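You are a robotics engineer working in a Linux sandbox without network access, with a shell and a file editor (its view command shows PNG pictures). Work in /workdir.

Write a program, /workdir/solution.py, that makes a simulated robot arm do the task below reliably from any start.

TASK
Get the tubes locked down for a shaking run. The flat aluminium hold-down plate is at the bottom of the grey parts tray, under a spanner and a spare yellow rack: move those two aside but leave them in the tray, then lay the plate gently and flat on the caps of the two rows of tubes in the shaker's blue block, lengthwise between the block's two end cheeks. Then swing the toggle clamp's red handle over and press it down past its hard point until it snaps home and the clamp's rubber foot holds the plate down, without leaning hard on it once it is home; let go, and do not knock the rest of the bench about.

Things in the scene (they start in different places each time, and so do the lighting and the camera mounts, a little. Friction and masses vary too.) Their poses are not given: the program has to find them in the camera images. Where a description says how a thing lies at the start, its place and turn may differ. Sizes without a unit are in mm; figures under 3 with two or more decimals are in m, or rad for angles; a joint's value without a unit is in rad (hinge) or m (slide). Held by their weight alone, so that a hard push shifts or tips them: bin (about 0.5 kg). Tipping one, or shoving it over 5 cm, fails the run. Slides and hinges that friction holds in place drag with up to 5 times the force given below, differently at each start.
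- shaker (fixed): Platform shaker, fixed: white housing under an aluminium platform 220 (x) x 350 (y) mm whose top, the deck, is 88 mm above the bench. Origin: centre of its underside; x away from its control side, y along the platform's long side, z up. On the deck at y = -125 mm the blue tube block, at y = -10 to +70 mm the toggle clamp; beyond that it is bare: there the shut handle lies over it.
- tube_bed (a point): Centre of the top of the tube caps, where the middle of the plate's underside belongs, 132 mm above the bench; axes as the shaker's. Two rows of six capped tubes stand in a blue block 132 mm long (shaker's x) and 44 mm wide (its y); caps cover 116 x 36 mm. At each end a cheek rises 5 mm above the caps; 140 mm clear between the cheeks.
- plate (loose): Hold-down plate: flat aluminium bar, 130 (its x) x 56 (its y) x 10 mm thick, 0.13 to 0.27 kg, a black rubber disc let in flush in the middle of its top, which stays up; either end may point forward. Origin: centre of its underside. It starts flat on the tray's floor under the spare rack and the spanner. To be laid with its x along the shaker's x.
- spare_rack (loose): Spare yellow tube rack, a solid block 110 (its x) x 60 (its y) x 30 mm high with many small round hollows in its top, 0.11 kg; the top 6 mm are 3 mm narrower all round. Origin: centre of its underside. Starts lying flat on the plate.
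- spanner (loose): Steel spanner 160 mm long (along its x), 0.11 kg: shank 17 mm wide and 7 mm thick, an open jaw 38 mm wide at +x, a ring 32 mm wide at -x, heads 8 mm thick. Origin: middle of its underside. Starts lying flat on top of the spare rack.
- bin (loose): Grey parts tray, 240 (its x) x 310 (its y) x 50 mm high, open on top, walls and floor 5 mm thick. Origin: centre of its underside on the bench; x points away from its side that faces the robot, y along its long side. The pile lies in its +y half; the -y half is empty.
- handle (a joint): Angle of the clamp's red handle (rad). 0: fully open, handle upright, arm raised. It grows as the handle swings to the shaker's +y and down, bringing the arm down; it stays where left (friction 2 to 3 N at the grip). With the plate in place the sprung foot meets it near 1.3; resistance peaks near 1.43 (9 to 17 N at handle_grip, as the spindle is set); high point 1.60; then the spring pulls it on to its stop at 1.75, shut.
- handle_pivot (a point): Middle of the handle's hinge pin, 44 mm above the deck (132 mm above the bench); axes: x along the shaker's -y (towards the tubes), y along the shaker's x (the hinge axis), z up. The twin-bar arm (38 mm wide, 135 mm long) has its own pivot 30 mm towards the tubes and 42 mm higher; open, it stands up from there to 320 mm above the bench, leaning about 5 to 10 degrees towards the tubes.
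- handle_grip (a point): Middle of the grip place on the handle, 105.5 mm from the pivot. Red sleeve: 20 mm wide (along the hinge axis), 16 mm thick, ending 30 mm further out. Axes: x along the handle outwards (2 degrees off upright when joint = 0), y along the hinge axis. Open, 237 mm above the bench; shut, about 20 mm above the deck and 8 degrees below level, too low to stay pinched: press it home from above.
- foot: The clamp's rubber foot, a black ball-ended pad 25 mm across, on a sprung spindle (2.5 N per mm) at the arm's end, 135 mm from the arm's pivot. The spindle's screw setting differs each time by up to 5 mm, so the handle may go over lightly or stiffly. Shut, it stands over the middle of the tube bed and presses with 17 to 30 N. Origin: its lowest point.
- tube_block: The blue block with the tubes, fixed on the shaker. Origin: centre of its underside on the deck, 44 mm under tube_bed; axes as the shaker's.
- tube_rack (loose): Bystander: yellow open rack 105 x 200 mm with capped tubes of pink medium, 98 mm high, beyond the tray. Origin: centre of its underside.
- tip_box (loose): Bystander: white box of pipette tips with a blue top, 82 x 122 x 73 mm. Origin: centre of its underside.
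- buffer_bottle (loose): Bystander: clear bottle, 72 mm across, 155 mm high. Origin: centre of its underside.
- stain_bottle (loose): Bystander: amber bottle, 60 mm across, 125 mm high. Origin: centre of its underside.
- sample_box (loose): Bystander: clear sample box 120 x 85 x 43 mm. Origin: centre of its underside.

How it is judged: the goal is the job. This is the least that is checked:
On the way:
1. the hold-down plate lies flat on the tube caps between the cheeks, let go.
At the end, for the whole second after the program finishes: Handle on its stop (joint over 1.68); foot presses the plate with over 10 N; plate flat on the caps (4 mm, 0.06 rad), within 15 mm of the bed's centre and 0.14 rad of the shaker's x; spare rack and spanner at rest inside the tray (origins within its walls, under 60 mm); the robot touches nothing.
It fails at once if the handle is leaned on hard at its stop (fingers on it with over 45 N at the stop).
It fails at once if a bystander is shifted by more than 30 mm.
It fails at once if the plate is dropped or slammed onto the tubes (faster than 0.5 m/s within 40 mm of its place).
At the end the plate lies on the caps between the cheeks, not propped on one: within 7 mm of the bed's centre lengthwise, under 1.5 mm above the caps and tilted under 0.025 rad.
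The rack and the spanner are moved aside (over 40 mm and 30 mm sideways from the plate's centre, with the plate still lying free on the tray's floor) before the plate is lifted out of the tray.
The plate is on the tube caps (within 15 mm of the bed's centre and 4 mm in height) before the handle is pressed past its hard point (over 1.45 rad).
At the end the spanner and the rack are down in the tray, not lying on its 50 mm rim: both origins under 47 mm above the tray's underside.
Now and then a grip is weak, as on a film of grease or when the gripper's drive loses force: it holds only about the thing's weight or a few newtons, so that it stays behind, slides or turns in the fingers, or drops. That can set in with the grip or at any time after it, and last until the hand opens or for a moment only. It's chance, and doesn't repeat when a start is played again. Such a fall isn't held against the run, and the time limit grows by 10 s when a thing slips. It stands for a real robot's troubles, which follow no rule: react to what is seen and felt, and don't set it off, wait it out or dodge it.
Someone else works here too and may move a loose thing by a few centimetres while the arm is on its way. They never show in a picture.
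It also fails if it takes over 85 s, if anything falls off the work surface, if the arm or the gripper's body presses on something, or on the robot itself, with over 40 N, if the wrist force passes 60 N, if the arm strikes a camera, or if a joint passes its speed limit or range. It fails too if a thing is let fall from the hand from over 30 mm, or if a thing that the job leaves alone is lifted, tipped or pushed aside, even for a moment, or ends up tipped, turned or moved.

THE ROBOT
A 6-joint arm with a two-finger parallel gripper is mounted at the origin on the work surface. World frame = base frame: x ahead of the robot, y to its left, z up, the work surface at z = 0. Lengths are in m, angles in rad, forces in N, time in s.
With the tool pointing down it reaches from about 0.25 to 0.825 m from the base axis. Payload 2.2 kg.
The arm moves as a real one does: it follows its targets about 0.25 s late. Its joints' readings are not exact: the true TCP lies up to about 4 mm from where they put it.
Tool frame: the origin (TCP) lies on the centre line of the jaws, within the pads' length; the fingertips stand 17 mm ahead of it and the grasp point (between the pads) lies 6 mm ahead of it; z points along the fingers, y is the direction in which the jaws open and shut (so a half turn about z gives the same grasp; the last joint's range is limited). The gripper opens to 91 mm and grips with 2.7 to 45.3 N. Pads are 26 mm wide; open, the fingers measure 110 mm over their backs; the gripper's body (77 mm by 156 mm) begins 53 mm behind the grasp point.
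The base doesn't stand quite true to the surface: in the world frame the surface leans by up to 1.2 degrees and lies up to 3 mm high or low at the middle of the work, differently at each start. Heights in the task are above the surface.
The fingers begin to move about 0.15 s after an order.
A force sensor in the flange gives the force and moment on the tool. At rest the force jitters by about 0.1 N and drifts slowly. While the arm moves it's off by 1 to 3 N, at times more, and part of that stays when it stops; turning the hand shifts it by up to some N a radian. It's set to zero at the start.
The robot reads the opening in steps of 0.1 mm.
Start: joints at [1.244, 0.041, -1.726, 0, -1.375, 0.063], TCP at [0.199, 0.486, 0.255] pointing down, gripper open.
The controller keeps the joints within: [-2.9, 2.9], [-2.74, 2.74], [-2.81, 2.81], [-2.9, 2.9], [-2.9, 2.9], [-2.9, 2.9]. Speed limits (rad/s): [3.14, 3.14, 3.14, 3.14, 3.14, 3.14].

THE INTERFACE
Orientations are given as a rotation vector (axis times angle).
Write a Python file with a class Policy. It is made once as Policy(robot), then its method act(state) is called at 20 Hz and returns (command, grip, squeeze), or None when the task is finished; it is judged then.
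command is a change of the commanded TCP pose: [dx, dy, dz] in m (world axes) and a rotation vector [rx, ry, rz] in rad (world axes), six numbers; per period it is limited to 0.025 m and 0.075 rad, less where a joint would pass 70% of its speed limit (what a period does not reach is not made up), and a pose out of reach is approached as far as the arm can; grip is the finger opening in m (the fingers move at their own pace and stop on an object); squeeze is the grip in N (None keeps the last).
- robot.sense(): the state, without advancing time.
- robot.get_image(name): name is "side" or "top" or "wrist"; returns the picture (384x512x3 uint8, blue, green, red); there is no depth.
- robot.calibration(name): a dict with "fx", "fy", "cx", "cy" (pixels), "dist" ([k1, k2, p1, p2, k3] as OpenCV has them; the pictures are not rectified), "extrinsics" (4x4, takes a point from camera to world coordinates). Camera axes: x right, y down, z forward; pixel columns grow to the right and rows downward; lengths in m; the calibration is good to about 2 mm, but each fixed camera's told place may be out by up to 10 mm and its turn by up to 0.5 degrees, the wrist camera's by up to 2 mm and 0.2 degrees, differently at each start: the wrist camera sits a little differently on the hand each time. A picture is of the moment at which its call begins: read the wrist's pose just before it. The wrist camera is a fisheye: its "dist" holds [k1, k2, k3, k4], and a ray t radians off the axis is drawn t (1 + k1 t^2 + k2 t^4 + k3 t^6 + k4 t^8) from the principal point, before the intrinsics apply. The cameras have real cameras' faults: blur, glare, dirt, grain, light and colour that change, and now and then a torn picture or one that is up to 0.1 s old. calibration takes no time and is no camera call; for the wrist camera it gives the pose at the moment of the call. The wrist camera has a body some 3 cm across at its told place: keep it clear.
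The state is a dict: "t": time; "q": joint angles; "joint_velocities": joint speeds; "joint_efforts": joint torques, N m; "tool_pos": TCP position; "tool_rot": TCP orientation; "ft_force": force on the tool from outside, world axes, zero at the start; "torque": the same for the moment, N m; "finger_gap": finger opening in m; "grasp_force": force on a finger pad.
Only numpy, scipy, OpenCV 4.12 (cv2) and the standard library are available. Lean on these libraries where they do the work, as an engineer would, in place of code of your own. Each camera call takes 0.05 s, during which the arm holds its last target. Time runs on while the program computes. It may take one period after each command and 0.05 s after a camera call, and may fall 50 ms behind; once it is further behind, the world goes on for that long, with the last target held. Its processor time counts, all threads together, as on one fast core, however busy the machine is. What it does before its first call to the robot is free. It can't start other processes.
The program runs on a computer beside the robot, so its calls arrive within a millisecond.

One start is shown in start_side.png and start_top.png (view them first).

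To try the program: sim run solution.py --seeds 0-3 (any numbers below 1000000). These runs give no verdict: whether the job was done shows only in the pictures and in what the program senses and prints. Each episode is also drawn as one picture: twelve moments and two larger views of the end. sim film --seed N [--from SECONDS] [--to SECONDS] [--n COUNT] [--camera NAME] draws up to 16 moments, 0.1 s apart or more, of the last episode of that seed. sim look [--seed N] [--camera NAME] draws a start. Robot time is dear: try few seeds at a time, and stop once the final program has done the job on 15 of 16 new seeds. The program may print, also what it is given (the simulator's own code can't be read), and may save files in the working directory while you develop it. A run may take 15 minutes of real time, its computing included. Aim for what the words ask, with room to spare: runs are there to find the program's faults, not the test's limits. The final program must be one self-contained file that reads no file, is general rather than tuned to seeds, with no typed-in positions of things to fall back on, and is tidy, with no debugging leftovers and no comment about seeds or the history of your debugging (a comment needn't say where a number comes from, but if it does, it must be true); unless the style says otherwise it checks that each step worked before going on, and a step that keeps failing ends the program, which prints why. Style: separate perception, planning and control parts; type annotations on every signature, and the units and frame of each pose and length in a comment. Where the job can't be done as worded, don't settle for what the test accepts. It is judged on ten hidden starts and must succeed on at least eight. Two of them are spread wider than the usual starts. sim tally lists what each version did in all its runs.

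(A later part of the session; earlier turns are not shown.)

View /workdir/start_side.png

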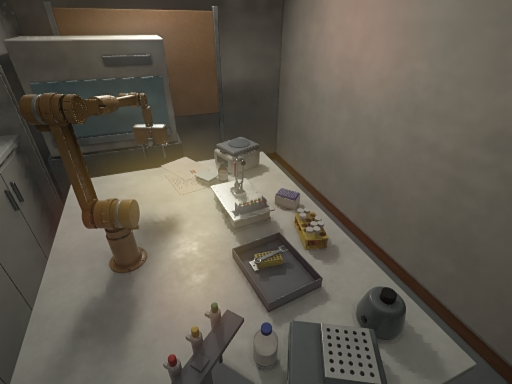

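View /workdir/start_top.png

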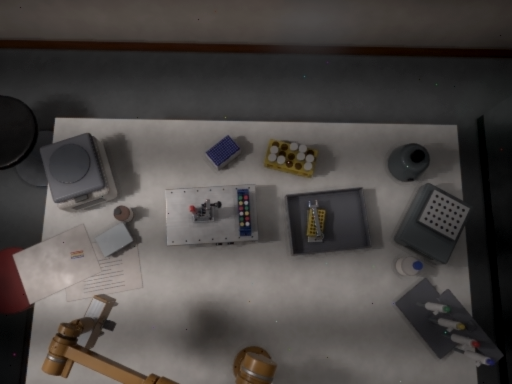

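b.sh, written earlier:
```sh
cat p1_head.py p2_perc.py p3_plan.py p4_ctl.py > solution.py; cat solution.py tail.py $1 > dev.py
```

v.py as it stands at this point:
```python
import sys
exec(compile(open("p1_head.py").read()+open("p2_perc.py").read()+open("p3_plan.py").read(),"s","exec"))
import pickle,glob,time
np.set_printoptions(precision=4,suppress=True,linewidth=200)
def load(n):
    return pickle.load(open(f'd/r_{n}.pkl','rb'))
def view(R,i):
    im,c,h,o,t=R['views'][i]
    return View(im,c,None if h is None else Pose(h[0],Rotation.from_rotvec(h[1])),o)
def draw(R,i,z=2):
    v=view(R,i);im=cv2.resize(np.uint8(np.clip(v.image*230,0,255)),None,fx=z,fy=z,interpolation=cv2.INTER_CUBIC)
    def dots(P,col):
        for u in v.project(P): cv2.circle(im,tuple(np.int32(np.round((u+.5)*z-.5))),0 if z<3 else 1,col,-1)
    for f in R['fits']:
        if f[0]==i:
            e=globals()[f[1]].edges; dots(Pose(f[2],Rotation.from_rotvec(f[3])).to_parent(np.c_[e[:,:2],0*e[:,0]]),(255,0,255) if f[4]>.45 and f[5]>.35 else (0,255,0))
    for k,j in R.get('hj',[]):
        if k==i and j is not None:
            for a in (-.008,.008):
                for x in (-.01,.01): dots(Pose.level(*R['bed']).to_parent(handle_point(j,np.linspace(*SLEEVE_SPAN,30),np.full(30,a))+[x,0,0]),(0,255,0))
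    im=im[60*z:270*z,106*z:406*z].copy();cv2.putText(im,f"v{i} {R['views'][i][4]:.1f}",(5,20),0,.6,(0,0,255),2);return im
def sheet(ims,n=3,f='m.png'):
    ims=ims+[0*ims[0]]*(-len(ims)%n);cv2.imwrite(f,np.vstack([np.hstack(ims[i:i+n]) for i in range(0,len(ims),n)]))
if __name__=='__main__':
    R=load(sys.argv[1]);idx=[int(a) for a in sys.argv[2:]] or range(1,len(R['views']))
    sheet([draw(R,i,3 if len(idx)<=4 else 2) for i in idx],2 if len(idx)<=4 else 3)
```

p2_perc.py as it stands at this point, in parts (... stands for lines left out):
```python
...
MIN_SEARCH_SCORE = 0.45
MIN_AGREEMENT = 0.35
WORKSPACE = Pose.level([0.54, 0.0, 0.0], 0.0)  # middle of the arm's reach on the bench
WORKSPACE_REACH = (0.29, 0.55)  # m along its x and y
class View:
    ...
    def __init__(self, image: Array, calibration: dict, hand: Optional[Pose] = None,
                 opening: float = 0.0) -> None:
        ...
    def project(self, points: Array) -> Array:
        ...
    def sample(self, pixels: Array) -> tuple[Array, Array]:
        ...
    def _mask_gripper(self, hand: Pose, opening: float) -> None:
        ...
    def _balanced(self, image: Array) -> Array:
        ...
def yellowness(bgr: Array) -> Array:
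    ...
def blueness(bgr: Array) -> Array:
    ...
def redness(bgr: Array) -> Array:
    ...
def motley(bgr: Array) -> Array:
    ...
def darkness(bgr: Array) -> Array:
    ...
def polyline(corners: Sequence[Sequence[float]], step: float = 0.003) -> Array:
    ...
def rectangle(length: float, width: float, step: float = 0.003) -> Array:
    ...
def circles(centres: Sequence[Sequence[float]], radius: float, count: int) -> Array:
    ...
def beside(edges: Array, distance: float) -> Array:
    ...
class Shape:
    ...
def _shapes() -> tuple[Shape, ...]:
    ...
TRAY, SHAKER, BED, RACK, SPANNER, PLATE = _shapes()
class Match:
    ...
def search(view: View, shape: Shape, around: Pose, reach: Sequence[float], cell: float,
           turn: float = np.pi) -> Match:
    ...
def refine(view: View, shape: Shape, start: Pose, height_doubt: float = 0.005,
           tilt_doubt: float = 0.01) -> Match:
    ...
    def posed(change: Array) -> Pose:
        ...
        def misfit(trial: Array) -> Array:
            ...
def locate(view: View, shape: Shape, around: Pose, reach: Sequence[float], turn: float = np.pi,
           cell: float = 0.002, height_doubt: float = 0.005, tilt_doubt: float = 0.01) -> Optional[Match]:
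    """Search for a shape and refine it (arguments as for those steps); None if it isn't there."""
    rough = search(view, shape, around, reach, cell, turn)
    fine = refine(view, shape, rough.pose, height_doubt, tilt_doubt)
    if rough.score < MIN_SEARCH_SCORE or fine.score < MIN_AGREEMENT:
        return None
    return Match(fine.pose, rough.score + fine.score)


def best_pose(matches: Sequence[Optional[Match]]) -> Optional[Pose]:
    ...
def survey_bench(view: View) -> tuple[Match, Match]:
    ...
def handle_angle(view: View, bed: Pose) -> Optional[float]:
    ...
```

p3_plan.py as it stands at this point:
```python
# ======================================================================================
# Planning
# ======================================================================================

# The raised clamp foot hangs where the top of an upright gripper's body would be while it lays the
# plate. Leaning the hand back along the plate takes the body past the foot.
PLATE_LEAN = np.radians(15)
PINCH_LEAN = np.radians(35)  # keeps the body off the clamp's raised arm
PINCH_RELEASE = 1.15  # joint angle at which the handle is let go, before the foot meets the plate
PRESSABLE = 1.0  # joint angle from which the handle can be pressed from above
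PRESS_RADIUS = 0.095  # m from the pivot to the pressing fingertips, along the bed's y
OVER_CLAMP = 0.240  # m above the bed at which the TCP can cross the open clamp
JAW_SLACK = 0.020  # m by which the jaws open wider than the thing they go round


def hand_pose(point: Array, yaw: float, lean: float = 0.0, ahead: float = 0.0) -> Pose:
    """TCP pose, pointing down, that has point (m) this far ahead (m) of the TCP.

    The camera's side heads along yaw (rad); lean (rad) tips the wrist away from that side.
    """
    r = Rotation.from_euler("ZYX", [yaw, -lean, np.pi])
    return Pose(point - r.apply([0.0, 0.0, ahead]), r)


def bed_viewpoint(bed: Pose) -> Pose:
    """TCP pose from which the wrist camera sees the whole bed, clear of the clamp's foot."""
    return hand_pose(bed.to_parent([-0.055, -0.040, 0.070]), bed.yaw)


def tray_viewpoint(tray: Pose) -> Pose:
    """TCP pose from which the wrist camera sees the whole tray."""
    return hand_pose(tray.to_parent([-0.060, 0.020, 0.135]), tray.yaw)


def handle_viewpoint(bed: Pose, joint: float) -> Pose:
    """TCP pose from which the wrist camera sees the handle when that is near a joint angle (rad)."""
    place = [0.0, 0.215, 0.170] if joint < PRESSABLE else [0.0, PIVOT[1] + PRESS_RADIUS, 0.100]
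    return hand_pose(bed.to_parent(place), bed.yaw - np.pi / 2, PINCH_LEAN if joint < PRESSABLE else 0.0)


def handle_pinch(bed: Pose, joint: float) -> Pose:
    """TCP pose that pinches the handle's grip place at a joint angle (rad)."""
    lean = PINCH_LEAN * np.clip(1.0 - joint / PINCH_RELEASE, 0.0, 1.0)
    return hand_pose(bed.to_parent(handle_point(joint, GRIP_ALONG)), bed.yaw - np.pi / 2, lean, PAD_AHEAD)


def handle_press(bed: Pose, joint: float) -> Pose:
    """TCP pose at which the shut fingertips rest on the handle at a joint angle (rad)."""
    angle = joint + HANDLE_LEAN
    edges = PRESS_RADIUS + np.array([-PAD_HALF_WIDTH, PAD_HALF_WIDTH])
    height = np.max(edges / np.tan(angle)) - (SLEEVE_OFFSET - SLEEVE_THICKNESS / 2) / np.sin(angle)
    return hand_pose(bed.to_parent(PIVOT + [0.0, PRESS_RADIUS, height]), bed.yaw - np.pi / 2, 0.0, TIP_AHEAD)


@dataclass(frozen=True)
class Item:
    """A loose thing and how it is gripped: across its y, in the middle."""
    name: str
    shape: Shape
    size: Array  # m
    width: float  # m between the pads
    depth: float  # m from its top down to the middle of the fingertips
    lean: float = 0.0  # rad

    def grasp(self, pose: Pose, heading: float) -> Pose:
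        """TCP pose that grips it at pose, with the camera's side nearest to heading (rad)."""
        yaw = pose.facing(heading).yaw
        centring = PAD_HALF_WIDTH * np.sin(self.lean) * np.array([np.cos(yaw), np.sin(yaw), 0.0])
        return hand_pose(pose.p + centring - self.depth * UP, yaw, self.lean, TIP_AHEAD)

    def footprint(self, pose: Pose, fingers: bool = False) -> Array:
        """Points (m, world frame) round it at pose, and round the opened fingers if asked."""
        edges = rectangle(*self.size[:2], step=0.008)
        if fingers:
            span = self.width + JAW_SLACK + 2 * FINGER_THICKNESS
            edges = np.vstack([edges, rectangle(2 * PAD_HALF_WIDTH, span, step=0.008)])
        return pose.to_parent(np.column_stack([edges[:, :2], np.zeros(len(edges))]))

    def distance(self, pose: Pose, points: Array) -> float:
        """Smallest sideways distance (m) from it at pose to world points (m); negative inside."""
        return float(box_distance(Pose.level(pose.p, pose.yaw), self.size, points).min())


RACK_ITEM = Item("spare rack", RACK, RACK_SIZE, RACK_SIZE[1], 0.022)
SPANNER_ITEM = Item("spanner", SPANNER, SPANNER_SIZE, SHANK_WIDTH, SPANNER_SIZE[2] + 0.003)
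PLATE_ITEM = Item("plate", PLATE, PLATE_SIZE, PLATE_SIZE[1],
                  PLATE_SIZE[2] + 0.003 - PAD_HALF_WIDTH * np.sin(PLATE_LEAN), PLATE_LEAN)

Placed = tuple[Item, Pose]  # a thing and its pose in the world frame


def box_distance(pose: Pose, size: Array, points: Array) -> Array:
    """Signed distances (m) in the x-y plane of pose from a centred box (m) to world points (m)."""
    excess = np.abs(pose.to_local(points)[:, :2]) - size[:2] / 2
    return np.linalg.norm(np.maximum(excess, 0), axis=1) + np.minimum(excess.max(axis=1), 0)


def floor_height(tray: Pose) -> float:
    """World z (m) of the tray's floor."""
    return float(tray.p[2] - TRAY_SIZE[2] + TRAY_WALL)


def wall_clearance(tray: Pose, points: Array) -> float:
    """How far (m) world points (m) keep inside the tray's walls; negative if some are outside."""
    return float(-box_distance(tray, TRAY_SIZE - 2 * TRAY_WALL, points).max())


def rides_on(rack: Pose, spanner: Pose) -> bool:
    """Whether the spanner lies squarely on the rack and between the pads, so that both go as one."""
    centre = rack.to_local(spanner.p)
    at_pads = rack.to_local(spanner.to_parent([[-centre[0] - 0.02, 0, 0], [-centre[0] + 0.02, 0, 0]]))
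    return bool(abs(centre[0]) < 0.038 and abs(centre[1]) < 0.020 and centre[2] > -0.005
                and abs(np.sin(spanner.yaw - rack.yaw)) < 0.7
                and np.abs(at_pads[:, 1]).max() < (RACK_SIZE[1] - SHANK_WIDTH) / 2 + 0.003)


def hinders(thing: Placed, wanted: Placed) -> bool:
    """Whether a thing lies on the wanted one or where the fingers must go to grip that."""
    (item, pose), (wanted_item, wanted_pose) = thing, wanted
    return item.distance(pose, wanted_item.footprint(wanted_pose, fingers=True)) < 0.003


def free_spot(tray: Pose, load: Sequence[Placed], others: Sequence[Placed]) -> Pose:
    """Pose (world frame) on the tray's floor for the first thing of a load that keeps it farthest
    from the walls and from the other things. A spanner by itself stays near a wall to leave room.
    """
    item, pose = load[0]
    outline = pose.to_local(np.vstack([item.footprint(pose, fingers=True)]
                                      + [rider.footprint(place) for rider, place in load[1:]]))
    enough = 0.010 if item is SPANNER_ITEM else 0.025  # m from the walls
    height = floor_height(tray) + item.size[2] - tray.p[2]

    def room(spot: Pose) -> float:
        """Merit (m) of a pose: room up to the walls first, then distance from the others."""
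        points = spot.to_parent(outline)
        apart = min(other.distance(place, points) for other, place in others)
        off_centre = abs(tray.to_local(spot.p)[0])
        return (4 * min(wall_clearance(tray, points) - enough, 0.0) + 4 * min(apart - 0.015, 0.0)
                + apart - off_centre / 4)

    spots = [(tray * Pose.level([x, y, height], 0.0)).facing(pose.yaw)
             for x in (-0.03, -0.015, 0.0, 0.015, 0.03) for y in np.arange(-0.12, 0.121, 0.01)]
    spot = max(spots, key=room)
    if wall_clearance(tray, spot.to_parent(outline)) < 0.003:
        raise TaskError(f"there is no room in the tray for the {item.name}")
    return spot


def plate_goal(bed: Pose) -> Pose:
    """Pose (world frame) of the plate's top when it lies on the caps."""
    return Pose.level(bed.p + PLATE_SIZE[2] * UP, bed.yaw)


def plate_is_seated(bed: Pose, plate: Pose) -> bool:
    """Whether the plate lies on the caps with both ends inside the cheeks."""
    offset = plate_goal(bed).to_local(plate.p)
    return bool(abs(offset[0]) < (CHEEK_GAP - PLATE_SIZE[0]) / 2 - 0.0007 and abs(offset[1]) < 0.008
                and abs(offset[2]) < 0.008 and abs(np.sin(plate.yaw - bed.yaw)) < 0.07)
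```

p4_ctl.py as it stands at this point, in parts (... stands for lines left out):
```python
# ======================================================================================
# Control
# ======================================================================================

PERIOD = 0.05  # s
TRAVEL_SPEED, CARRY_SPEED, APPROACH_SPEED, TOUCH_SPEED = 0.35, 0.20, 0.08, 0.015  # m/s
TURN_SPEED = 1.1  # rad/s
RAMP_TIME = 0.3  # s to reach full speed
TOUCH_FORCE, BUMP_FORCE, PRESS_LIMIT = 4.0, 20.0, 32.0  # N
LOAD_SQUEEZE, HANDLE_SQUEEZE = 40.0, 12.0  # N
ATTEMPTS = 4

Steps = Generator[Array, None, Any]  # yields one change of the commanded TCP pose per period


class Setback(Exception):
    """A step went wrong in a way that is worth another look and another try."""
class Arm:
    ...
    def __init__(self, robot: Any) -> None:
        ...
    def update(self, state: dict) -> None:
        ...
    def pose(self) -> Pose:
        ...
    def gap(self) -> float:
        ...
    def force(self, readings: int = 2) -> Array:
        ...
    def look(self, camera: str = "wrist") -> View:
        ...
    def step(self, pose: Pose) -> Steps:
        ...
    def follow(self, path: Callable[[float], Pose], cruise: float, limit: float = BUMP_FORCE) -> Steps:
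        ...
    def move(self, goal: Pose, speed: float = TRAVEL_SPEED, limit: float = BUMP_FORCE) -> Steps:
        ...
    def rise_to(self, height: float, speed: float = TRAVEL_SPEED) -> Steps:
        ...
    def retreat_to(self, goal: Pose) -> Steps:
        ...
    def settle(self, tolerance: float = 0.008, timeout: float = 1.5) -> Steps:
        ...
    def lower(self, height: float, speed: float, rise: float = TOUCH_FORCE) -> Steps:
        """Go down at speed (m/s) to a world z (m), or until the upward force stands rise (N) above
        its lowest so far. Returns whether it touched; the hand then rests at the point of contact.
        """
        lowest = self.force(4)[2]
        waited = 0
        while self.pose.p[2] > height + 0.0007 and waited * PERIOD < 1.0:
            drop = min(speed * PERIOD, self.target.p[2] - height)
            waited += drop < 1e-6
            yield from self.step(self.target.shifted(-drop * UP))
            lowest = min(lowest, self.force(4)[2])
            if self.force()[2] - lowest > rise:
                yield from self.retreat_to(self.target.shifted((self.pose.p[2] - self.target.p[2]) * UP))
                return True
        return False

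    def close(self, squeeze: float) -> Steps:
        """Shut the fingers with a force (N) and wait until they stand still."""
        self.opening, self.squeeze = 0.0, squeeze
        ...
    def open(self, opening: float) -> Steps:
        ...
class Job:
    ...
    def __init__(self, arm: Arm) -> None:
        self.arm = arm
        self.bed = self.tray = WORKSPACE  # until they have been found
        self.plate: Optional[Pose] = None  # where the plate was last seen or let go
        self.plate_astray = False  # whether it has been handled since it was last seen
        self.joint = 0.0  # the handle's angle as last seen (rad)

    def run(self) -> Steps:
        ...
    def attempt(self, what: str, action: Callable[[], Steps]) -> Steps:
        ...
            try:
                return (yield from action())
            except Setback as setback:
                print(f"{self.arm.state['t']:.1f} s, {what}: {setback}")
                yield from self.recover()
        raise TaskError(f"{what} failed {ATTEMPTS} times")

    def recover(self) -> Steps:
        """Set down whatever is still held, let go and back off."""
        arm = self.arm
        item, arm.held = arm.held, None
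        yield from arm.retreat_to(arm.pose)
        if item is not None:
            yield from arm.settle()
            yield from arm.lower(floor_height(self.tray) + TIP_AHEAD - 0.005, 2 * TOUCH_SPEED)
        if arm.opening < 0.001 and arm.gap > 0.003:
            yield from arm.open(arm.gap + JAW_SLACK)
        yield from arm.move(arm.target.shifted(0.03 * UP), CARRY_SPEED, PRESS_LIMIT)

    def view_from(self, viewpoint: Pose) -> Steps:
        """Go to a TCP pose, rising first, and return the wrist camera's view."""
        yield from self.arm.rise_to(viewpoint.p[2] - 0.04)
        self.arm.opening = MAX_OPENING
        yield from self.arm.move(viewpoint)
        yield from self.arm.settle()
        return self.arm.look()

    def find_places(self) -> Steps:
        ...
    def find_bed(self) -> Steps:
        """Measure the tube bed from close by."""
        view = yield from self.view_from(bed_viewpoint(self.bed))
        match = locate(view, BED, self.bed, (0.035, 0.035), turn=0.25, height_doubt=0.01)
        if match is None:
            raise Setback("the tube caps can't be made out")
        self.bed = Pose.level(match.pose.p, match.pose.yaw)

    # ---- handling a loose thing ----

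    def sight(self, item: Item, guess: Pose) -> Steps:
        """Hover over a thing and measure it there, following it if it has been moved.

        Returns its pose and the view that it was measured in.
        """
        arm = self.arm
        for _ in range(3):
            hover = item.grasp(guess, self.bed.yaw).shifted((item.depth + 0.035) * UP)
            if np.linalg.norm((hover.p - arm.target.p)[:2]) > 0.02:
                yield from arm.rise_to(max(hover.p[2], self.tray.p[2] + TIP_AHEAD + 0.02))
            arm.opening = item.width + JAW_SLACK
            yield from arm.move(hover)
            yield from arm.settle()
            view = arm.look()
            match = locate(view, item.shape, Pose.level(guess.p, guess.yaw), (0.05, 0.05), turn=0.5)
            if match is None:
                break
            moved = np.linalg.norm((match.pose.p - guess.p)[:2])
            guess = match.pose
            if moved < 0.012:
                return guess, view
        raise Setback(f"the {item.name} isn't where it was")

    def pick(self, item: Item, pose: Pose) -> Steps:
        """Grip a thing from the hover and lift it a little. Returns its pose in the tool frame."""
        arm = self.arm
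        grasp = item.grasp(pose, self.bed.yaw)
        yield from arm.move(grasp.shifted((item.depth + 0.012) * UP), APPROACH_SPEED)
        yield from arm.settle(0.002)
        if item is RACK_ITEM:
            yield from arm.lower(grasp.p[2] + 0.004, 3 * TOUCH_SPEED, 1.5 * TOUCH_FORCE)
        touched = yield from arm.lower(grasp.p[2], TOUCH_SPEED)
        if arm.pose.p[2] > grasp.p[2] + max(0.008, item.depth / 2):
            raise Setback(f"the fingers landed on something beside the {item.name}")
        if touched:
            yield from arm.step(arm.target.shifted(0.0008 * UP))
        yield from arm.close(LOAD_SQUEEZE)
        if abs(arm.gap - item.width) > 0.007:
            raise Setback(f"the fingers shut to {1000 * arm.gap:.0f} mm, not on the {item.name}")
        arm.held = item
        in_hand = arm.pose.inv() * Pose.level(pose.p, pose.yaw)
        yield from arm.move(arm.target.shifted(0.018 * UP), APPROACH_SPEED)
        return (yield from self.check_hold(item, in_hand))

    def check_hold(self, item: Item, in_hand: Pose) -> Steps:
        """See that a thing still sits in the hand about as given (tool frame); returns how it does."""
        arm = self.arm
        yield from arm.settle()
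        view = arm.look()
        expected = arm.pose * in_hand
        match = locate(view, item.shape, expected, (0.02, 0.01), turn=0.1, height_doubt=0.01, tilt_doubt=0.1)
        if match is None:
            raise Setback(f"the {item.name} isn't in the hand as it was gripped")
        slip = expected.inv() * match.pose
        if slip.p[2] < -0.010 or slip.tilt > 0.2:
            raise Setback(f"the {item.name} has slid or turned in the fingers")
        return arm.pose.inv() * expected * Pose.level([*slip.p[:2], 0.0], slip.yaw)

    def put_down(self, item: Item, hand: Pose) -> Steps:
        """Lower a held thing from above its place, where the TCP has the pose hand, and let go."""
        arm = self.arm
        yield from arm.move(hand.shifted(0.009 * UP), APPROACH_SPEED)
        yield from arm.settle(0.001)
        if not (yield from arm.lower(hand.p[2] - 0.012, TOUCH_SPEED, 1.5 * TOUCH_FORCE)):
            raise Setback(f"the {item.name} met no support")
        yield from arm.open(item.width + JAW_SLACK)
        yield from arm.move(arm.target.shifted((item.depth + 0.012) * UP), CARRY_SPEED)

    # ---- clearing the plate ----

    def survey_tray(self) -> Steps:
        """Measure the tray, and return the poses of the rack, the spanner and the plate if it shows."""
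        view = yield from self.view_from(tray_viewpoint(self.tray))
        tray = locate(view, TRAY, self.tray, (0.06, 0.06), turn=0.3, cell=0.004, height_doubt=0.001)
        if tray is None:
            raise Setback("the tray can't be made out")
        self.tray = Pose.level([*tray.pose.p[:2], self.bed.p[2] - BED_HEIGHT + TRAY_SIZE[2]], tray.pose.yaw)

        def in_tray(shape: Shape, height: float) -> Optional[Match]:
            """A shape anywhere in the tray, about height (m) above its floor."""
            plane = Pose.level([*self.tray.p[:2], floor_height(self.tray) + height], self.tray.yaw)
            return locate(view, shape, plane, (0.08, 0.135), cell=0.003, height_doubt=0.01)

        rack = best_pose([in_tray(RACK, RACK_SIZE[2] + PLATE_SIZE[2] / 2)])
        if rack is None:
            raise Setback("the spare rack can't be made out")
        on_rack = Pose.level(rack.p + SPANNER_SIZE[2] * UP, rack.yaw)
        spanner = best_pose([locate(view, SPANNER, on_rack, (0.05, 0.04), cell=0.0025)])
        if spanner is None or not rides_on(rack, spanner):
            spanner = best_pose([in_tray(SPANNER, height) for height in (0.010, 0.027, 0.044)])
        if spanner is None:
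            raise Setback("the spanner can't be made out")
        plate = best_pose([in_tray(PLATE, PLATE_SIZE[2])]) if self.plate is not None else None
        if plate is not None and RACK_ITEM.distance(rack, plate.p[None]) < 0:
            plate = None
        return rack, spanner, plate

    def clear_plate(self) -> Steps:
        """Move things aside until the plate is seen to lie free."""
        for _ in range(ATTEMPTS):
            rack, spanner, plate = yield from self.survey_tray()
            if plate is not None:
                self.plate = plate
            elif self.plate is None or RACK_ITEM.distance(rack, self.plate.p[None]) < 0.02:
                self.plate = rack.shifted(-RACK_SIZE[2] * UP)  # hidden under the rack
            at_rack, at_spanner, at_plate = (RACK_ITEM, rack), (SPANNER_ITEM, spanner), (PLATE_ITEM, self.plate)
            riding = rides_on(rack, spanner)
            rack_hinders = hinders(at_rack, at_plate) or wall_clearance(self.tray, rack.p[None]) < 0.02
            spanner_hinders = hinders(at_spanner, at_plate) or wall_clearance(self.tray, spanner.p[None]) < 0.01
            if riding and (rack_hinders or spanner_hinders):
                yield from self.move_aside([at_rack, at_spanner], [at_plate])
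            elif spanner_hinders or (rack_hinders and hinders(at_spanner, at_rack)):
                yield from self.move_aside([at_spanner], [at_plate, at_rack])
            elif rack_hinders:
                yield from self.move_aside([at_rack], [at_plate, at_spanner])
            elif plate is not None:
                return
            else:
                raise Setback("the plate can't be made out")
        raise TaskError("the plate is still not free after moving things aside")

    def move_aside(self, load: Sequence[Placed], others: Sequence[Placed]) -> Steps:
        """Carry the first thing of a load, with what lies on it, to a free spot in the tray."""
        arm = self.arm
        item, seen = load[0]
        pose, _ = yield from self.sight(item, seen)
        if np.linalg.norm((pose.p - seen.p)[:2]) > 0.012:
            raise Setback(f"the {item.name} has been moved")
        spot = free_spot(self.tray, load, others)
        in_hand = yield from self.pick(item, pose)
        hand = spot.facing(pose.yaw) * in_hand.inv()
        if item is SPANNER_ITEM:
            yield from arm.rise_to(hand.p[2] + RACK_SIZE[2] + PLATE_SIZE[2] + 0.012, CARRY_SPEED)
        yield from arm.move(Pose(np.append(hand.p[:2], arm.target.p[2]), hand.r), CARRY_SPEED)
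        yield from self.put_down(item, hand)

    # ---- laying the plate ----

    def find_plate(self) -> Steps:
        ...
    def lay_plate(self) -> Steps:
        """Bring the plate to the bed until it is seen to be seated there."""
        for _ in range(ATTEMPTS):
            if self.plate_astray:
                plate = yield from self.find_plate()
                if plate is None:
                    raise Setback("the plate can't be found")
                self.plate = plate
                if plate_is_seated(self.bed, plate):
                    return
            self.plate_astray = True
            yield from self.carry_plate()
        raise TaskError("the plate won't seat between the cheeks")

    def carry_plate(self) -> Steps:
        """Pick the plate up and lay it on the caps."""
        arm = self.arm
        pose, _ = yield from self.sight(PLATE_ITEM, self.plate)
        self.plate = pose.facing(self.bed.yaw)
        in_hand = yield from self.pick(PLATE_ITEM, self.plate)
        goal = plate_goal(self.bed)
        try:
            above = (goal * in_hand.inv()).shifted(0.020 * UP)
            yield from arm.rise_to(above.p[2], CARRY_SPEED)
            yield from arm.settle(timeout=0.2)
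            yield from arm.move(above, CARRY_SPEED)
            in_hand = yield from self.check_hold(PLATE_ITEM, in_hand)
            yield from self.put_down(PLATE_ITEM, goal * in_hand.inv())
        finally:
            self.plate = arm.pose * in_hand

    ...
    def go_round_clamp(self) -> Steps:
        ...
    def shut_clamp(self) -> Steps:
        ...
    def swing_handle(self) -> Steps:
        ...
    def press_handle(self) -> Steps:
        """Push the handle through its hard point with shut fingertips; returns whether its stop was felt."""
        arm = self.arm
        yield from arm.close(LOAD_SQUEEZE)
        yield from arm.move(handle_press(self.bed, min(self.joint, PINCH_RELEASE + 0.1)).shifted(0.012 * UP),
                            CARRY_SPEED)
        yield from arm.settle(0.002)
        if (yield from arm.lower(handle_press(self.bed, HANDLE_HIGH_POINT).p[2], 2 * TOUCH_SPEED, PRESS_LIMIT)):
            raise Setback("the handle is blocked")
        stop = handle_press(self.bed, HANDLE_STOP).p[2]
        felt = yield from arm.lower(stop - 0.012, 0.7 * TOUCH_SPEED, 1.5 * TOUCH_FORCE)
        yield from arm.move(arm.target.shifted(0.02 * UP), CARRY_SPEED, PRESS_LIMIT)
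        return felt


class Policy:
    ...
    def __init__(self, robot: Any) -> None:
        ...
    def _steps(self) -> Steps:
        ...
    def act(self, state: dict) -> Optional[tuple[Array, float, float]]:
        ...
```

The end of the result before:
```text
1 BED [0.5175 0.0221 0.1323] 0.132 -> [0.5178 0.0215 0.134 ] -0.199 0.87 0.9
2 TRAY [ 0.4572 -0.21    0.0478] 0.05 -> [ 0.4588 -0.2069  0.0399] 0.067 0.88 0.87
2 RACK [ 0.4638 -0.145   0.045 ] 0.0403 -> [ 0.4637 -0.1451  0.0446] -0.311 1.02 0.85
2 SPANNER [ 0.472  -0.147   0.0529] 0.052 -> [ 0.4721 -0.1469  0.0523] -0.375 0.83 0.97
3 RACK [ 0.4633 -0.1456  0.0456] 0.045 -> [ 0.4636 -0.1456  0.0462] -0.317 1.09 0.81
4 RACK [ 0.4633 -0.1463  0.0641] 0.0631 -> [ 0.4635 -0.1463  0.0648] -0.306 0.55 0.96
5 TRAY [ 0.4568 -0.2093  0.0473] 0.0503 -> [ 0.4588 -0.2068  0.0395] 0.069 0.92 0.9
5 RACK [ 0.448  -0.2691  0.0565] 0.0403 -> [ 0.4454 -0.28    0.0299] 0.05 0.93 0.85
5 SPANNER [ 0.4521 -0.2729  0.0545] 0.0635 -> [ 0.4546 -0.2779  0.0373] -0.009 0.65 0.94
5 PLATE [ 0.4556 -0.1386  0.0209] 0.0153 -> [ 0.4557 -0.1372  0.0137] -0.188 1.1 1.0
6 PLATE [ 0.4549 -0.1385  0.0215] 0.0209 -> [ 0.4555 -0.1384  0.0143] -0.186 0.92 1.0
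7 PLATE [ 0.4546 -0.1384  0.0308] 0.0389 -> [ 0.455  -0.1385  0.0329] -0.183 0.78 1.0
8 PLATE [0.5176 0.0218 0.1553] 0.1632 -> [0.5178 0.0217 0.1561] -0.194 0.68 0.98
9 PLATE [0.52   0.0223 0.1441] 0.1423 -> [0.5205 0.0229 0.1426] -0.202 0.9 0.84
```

```bash
cd /workdir; cat > ed.py <<'E'
class F:
    def __init__(s,f): s.f=f; s.s=open(f).read()
    def rep(s,a,b):
        assert s.s.count(a)==1,(a,s.s.count(a)); s.s=s.s.replace(a,b); open(s.f,'w').write(s.s)
    def span(s,a,b,c):
        i=s.s.index(a); j=s.s.index(b,i); s.s=s.s[:i]+c+s.s[j:]; open(s.f,'w').write(s.s)
E
python3 - <<'E'
from ed import F
f=F('p2_perc.py')
f.rep('''    if rough.score < MIN_SEARCH_SCORE or fine''','''    edges = rough.pose.to_parent(np.column_stack([shape.edges[:, :2], np.zeros(len(shape.edges))]))
    in_sight = max(view.sample(view.project(edges)[None])[1].mean(), 0.6)
    if rough.score < MIN_SEARCH_SCORE * in_sight or fine''')
f=F('p3_plan.py')
f.rep("np.radians(15)","np.radians(16)")
f.rep(" and centre[2] > -0.005\n                and abs(np.sin"," \n                and abs(np.sin".lstrip(' '))
f.rep('''    lean: float = 0.0  # rad
''','''    probe: float  # m further down that the fingertips may go to feel for what it lies on
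    hover: float  # m above its top at which the fingertips wait while it is measured
    lean: float = 0.0  # rad
''')
f.span("RACK_ITEM = Item","Placed =",'''RACK_ITEM = Item("spare rack", RACK, RACK_SIZE, RACK_SIZE[1], depth=0.022, probe=0.0, hover=0.035)
SPANNER_ITEM = Item("spanner", SPANNER, SPANNER_SIZE, SHANK_WIDTH, depth=SPANNER_SIZE[2], probe=0.007, hover=0.045)
PLATE_ITEM = Item("plate", PLATE, PLATE_SIZE, PLATE_SIZE[1],
                  depth=PLATE_SIZE[2] - PAD_HALF_WIDTH * np.sin(PLATE_LEAN), probe=0.007, hover=0.020,
                  lean=PLATE_LEAN)

''')
f.rep('''def rides_on(''','''def sticks_out(tray: Pose, thing: Placed) -> bool:
    """Whether part of a thing lies on or beyond the tray's rim."""
    item, pose = thing
    return wall_clearance(tray, item.footprint(pose)) < -TRAY_WALL - 0.002


def rides_on(''')
f=F('p4_ctl.py')
f.rep("TRAVEL_SPEED, CARRY_SPEED, APPROACH_SPEED, TOUCH_SPEED = 0.35, 0.20, 0.08, 0.015  # m/s","TRAVEL_SPEED, CARRY_SPEED, APPROACH_SPEED = 0.35, 0.20, 0.08  # m/s\nWARY_SPEED, TOUCH_SPEED = 0.025, 0.010  # m/s where contact is possible, and where it is expected")
f.rep("4.0, 20.0, 32.0","4.5, 20.0, 32.0")
f.rep("40.0, 12.0","40.0, 10.0")
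f.rep("ATTEMPTS = 4","ATTEMPTS = 5")
f.span("        lowest = self.force(4)[2]","    def close",'''        lowest = self.force(4)[2]
        waited = 0
        while self.pose.p[2] > height + max(0.0015, 0.15 * speed) and waited * PERIOD < 0.6:
            drop = np.clip(self.target.p[2] - height, 0.0, speed * PERIOD)
            waited += drop < 1e-6
            yield from self.step(self.target.shifted(-drop * UP))
            lowest = min(lowest, self.force(4)[2])
            if self.force()[2] - lowest > rise:
                contact = self.target.shifted((self.pose.p[2] - self.target.p[2] + 0.0004) * UP)
                for brake in (0.2 * speed, 0.2 * speed, 0.0):  # m; makes up for the arm's lag
                    yield from self.retreat_to(contact.shifted(brake * UP))
                return True
        return False

''')
f.span("    def recover","    def view_from",'''    def recover(self) -> Steps:
        """Stop, set down whatever is still held and let go."""
        arm = self.arm
        item, arm.held = arm.held, None
        yield from arm.retreat_to(arm.pose)
        if item is not None:
            yield from arm.settle()
            yield from arm.lower(floor_height(self.tray) + TIP_AHEAD - 0.005, 1.5 * TOUCH_SPEED)
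        if arm.opening < 0.001 and arm.gap > 0.003:
            yield from arm.open(arm.gap + JAW_SLACK)

''')
f.span("    def sight","    # ---- clearing",'''    def sight(self, item: Item, guess: Pose) -> Steps:
        """Hover over a thing and measure it there. Returns its pose and the view it was measured in."""
        arm = self.arm
        hover = item.grasp(guess, self.bed.yaw).shifted((item.depth + item.hover) * UP)
        over_rim = self.tray.p[2] + TIP_AHEAD + 0.015 - hover.p[2]
        arm.opening = item.width + JAW_SLACK
        if over_rim > 0.005:
            yield from arm.move(hover.shifted(over_rim * UP))
        yield from arm.move(hover, CARRY_SPEED)
        yield from arm.settle()
        view = arm.look()
        match = locate(view, item.shape, Pose.level(guess.p, guess.yaw), (0.04, 0.04), turn=0.4,
                       height_doubt=0.01)
        if match is None or np.linalg.norm((match.pose.p - guess.p)[:2]) > 0.015:
            raise Setback(f"the {item.name} isn't where it was")
        return match.pose, view

    def pick(self, item: Item, pose: Pose) -> Steps:
        """Grip a thing from the hover and lift it a little. Returns its pose in the tool frame."""
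        arm = self.arm
        grasp = item.grasp(pose, self.bed.yaw)
        yield from arm.move(grasp.shifted((item.depth + 0.012) * UP), APPROACH_SPEED)
        yield from arm.settle(0.003)
        touched = yield from arm.lower(grasp.p[2] + 0.6 * item.probe, WARY_SPEED)
        if item.probe and not touched:
            yield from arm.lower(grasp.p[2] - item.probe, TOUCH_SPEED)
        if arm.pose.p[2] > grasp.p[2] + max(0.006, item.depth / 2):
            raise Setback(f"the fingers landed on something beside the {item.name}")
        yield from arm.close(LOAD_SQUEEZE)
        if abs(arm.gap - item.width) > 0.007:
            raise Setback(f"the fingers shut to {1000 * arm.gap:.0f} mm, not on the {item.name}")
        arm.held = item
        in_hand = arm.pose.inv() * Pose.level(pose.p, pose.yaw)
        yield from arm.move(arm.target.shifted(0.016 * UP), APPROACH_SPEED)
        return (yield from self.check_hold(item, in_hand))

    def check_hold(self, item: Item, in_hand: Pose) -> Steps:
        """See that a thing still sits in the hand about as given (tool frame); returns how it does."""
        arm = self.arm
        yield from arm.settle(0.004)
        view = arm.look()
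        expected = arm.pose * in_hand
        match = locate(view, item.shape, expected, (0.02, 0.01), turn=0.1, height_doubt=0.01, tilt_doubt=0.1)
        if match is None:
            raise Setback(f"the {item.name} isn't in the hand as it was gripped")
        slip = expected.inv() * match.pose
        if slip.p[2] < -max(0.006, item.depth / 2) or slip.tilt > 0.2:
            raise Setback(f"the {item.name} has slid or turned in the fingers")
        return in_hand * Pose.level([*slip.p[:2], min(slip.p[2], 0.0)], slip.yaw)

    def put_down(self, item: Item, hand: Pose) -> Steps:
        """Lower a held thing from above its place, where the TCP has the pose hand, and let go."""
        arm = self.arm
        yield from arm.move(hand.shifted(0.011 * UP), APPROACH_SPEED)
        yield from arm.settle(0.002)
        if not (yield from arm.lower(hand.p[2] - 0.012, TOUCH_SPEED)):
            raise Setback(f"the {item.name} met no support")
        if arm.pose.p[2] > hand.p[2] + 0.004:  # one end may be down first: let it turn flat in the pads
            arm.squeeze = HANDLE_SQUEEZE
            yield from arm.settle()
            yield from arm.lower(hand.p[2] - 0.005, TOUCH_SPEED)
        yield from arm.open(item.width + JAW_SLACK)
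        yield from arm.move(arm.target.shifted((item.depth + 0.010) * UP), CARRY_SPEED)

''')
f.rep('''cell=0.004, height_doubt=0.001)''','''cell=0.004)''')
f.rep('''self.bed.p[2] - BED_HEIGHT + TRAY_SIZE[2]], tray''','''self.tray.p[2]], tray''')
f.rep('''        self.bed = Pose.level(match.pose.p, match.pose.yaw)
''','''        self.bed = Pose.level(match.pose.p, match.pose.yaw)
        self.tray = self.tray.shifted((self.bed.p[2] - BED_HEIGHT) * UP)
''')
f.rep("wall_clearance(self.tray, rack.p[None]) < 0.02","sticks_out(self.tray, at_rack)")
f.rep("wall_clearance(self.tray, spanner.p[None]) < 0.01","sticks_out(self.tray, at_spanner)")
f.span("        item, seen = load[0]","        in_hand = yield from self.pick(item",'''        item, seen = load[0]
        pose, view = yield from self.sight(item, seen)
        if len(load) > 1:
            on_top = Pose.level(pose.p + SPANNER_SIZE[2] * UP, load[1][1].yaw)
            spanner = best_pose([locate(view, SPANNER, on_top, (0.05, 0.04), turn=0.5)])
            if spanner is None or not rides_on(pose, spanner):
                raise Setback("the spanner no longer lies squarely on the rack")
            load = [(item, pose), (SPANNER_ITEM, spanner)]
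        if item is RACK_ITEM and not self.floor_measured:  # the rack starts on the plate
            floor = pose.p[2] - RACK_SIZE[2] - PLATE_SIZE[2]
            self.tray = self.tray.shifted(np.clip(floor - floor_height(self.tray), -0.006, 0.006) * UP)
            self.floor_measured = True
        spot = free_spot(self.tray, load, others)
''')
f.rep("        self.plate_astray = False","        self.floor_measured = False  # whether the tray's height has been measured from close by\n        self.plate_astray = False")
f.rep('''            self.plate_astray = True
            yield from self.carry''','''            self.plate_astray = True
            yield from self.carry''')
f.rep("shifted(0.020 * UP)\n","shifted(0.017 * UP)\n")
f.span("        yield from arm.close(LOAD_SQUEEZE)\n        yield from arm.move(handle_press","        yield from arm.move(arm.target.shifted(0.02 * UP), CARRY",'''        arm.opening = 0.0
        yield from arm.move(handle_press(self.bed, min(self.joint, PINCH_RELEASE + 0.1)).shifted(0.012 * UP),
                            CARRY_SPEED)
        yield from arm.close(LOAD_SQUEEZE)
        if (yield from arm.lower(handle_press(self.bed, HANDLE_HIGH_POINT).p[2], 1.4 * WARY_SPEED, PRESS_LIMIT)):
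            raise Setback("the handle is blocked")
        felt = yield from arm.lower(handle_press(self.bed, HANDLE_STOP).p[2] - 0.012, TOUCH_SPEED, 1.5 * TOUCH_FORCE)
''')
E
sh b.sh; time sim run dev.py --seeds 8,11,1,2
```

```text
seed 8: ran (62.29 s, 0.79 s of it while the program computed)
  peaks (forces smoothed over 0.04 s; joint_speed as a share of its limit): {'wrist_N': 34.47, 'joint_speed': 0.48}
  printed:
    52.2 s, shutting the clamp: the hand ran into something
    Plate laid and clamp shut at 60.9 s
    d/r_47362.pkl
    top SHAKER [0.534 0.06  0.099] 0.15 1.42
    top TRAY [ 0.556 -0.368  0.05 ] 0.00 1.59
    4.3 v1 BED [0.5268 0.0654 0.1311] yaw 0.108 tilt 0.002 sc 0.88 0.91
    6.5 v2 TRAY [ 0.553  -0.363   0.0452] yaw -0.043 tilt 0.004 sc 0.97 0.90
    6.5 v2 RACK [ 0.5321 -0.3027  0.0427] yaw -0.197 tilt 0.000 sc 0.94 0.86
    6.5 v2 SPANNER [ 0.5262 -0.2998  0.0508] yaw -0.094 tilt 0.003 sc 0.85 0.95
    8.3 v3 RACK [ 0.5322 -0.3031  0.0449] yaw -0.202 tilt 0.007 sc 1.10 0.89
    8.3 v3 SPANNER [ 0.5261 -0.2994  0.0452] yaw -0.089 tilt 0.002 sc 0.67 0.96
    10.9 lower touched=False z-h=3.4 z=0.0433
    12.6 v4 RACK [ 0.5327 -0.3026  0.0614] yaw -0.208 tilt 0.029 sc 0.50 0.87
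    17.5 lower touched=True z-h=11.9 z=0.0308
    20.3 v5 TRAY [ 0.5529 -0.3631  0.0459] yaw -0.044 tilt 0.002 sc 0.98 0.87
    20.3 v5 RACK [ 0.5493 -0.4324  0.0328] yaw -0.041 tilt 0.001 sc 0.90 0.85
    20.3 v5 SPANNER [ 0.5436 -0.4298  0.0382] yaw 0.073 tilt 0.001 sc 0.79 0.91
    20.3 v5 PLATE [ 0.5395 -0.3006  0.0118] yaw -0.171 tilt 0.001 sc 1.07 1.00
    22.4 v6 PLATE [ 0.5394 -0.3011  0.0125] yaw -0.168 tilt 0.001 sc 1.05 0.99
    23.9 lower touched=False z-h=3.5 z=0.0302
    24.8 lower touched=True z-h=7.7 z=0.0231
    26.2 v7 PLATE [ 0.5372 -0.2986  0.0275] yaw -0.167 tilt 0.012 sc 0.90 1.00
    30.3 v8 PLATE [0.5261 0.065  0.1591] yaw 0.108 tilt 0.007 sc 0.78 0.97
    33.2 lower touched=True z-h=10.0 z=0.1498
    35.2 v9 PLATE [0.5286 0.0662 0.1401] yaw 0.106 tilt 0.002 sc 1.08 0.85
    39.2 v10 handle 0.12000000000000002
    45.3 v11 handle 1.2800000000000002
    48.5 lower touched=False z-h=6.0 z=0.1528
    51.6 lower touched=False z-h=4.4 z=0.1266
    54.2 v12 handle 1.7800000000000002
    57.1 lower touched=False z-h=4.6 z=0.1514
    59.1 lower touched=True z-h=10.4 z=0.1326
    60.8 v13 handle 1.8000000000000003
seed 11: stopped at 29.04 s: the force at the wrist passed 60 N (29.04 s, 1.84 s of it while the program computed)
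  peaks (forces smoothed over 0.04 s; joint_speed as a share of its limit): {'wrist_N': 60.2, 'joint_speed': 0.27}
  printed:
    14.4 s, clearing the plate: the spare rack slipped out of the fingers
    21.9 s, clearing the plate: the fingers landed on something beside the spanner
    22.3 s, clearing the plate: the hand ran into something
seed 1: ran (58.78 s, 0.78 s of it while the program computed)
  peaks (forces smoothed over 0.04 s; joint_speed as a share of its limit): {'wrist_N': 20.42, 'joint_speed': 0.48}
  printed:
    Plate laid and clamp shut at 57.4 s
    d/r_57910.pkl
    top SHAKER [0.552 0.084 0.099] 0.22 1.42
    top TRAY [ 0.54  -0.224  0.05 ] 0.00 1.14
    4.5 v1 BED [0.5541 0.0649 0.1299] yaw 0.177 tilt 0.003 sc 0.94 0.95
    6.3 v2 TRAY [ 0.5513 -0.2378  0.0442] yaw -0.026 tilt 0.012 sc 1.08 0.96
    6.3 v2 RACK [ 0.5532 -0.183   0.0444] yaw -0.032 tilt 0.001 sc 0.94 0.88
    6.3 v2 SPANNER [ 0.5467 -0.1847  0.042 ] yaw -0.188 tilt 0.001 sc 0.70 0.92
    8.1 v3 RACK [ 0.5529 -0.1836  0.0448] yaw -0.034 tilt 0.003 sc 1.09 0.86
    8.1 v3 SPANNER [ 0.5441 -0.1858  0.0455] yaw -0.193 tilt 0.001 sc 0.60 0.84
    10.9 lower touched=False z-h=3.4 z=0.0431
    12.5 v4 RACK [ 0.5682 -0.183   0.0623] yaw -0.039 tilt 0.018 sc 0.48 0.61
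    16.7 lower touched=True z-h=12.3 z=0.0311
    19.5 v5 TRAY [ 0.5511 -0.2375  0.0461] yaw -0.024 tilt 0.011 sc 1.02 0.97
    19.5 v5 RACK [ 0.5343 -0.3059  0.0346] yaw -0.024 tilt 0.003 sc 0.88 0.86
    19.5 v5 SPANNER [ 0.5263 -0.3085  0.0385] yaw -0.169 tilt 0.001 sc 0.59 0.94
    19.5 v5 PLATE [ 0.5564 -0.1865  0.0123] yaw -0.013 tilt 0.002 sc 1.10 0.99
    21.5 v6 PLATE [ 0.5564 -0.1875  0.0119] yaw -0.012 tilt 0.003 sc 1.02 0.99
    23.1 lower touched=False z-h=3.5 z=0.0295
    23.8 lower touched=True z-h=8.7 z=0.0235
    25.2 v7 PLATE [ 0.5534 -0.1846  0.0278] yaw -0.017 tilt 0.076 sc 0.89 0.99
    28.7 v8 PLATE [0.5537 0.0646 0.1587] yaw 0.187 tilt 0.163 sc 0.81 0.88
    31.5 lower touched=True z-h=10.7 z=0.1503
    33.6 v9 PLATE [0.5556 0.0662 0.1399] yaw 0.163 tilt 0.009 sc 1.09 0.79
    37.6 v10 handle 0.08000000000000004
    44.7 v11 handle 0.7400000000000002
    50.2 v12 handle 1.1400000000000001
    53.7 lower touched=False z-h=5.1 z=0.1506
    55.6 lower touched=True z-h=12.5 z=0.1335
    57.3 v13 handle 1.7800000000000002
seed 2: ran (59.93 s, 0.63 s of it while the program computed)
  peaks (forces smoothed over 0.04 s; joint_speed as a share of its limit): {'wrist_N': 39.09, 'joint_speed': 0.47}
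  printed:
    50.5 s, shutting the clamp: the hand ran into something
    Plate laid and clamp shut at 58.5 s
    d/r_17594.pkl
    top SHAKER [0.504 0.024 0.099] -0.15 1.39
    top TRAY [ 0.436 -0.248  0.05 ] -0.15 1.11
    4.4 v1 BED [0.4833 0.0223 0.1292] yaw -0.170 tilt 0.003 sc 0.79 0.92
    6.2 v2 TRAY [ 0.4254 -0.249   0.0426] yaw -0.142 tilt 0.007 sc 0.88 0.97
    6.2 v2 RACK [ 0.4254 -0.18    0.0388] yaw -0.255 tilt 0.003 sc 0.88 0.81
    6.2 v2 SPANNER [ 0.4375 -0.1796  0.0476] yaw -0.485 tilt 0.003 sc 0.74 0.92
    7.9 v3 RACK [ 0.4256 -0.1798  0.0409] yaw -0.265 tilt 0.008 sc 1.11 0.81
    7.9 v3 SPANNER [ 0.4377 -0.1794  0.0446] yaw -0.484 tilt 0.005 sc 0.71 0.92
    10.6 lower touched=False z-h=3.4 z=0.0393
    12.2 v4 RACK [ 0.4253 -0.1801  0.0566] yaw -0.261 tilt 0.040 sc 0.56 0.84
    16.8 lower touched=True z-h=9.9 z=0.0248
    19.6 v5 TRAY [ 0.4256 -0.249   0.0413] yaw -0.141 tilt 0.006 sc 0.94 0.97
    19.6 v5 RACK [ 0.3999 -0.3156  0.0248] yaw -0.146 tilt 0.001 sc 0.84 0.80
    19.6 v5 SPANNER [ 0.4127 -0.3156  0.0258] yaw -0.360 tilt 0.001 sc 0.80 0.91
    19.6 v5 PLATE [ 0.4262 -0.1816  0.0075] yaw -0.316 tilt 0.002 sc 1.02 1.00
    21.6 v6 PLATE [ 0.4258 -0.1821  0.009 ] yaw -0.317 tilt 0.002 sc 0.86 1.00
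    23.1 lower touched=False z-h=3.5 z=0.0266
    24.0 lower touched=True z-h=7.5 z=0.0194
    25.6 v7 PLATE [ 0.4257 -0.1819  0.0265] yaw -0.314 tilt 0.022 sc 0.70 1.00
    29.0 v8 PLATE [0.4834 0.022  0.158 ] yaw -0.174 tilt 0.052 sc 0.54 0.98
    31.9 lower touched=True z-h=11.6 z=0.1492
    33.8 v9 PLATE [0.4851 0.023  0.1386] yaw -0.170 tilt 0.001 sc 0.88 0.86
    37.8 v10 handle 0.04000000000000001
    43.9 v11 handle 1.2200000000000002
    47.2 lower touched=False z-h=8.2 z=0.1530
    50.0 lower touched=True z-h=7.0 z=0.1273
    52.4 v12 handle 1.7600000000000002
    55.3 lower touched=False z-h=4.7 z=0.1495
    56.8 lower touched=True z-h=15.3 z=0.1356
    58.5 v13 handle 1.7600000000000002
seed 1 drawn, picture: /workdir/pics/film_8_1.png
seed 2 drawn, picture: /workdir/pics/film_8_2.png
seed 8 drawn, picture: /workdir/pics/film_8_8.png
seed 11 drawn, picture: /workdir/pics/film_8_11.png
4 run

real	1m43.164s
user	0m0.041s
sys	0m0.015s
```

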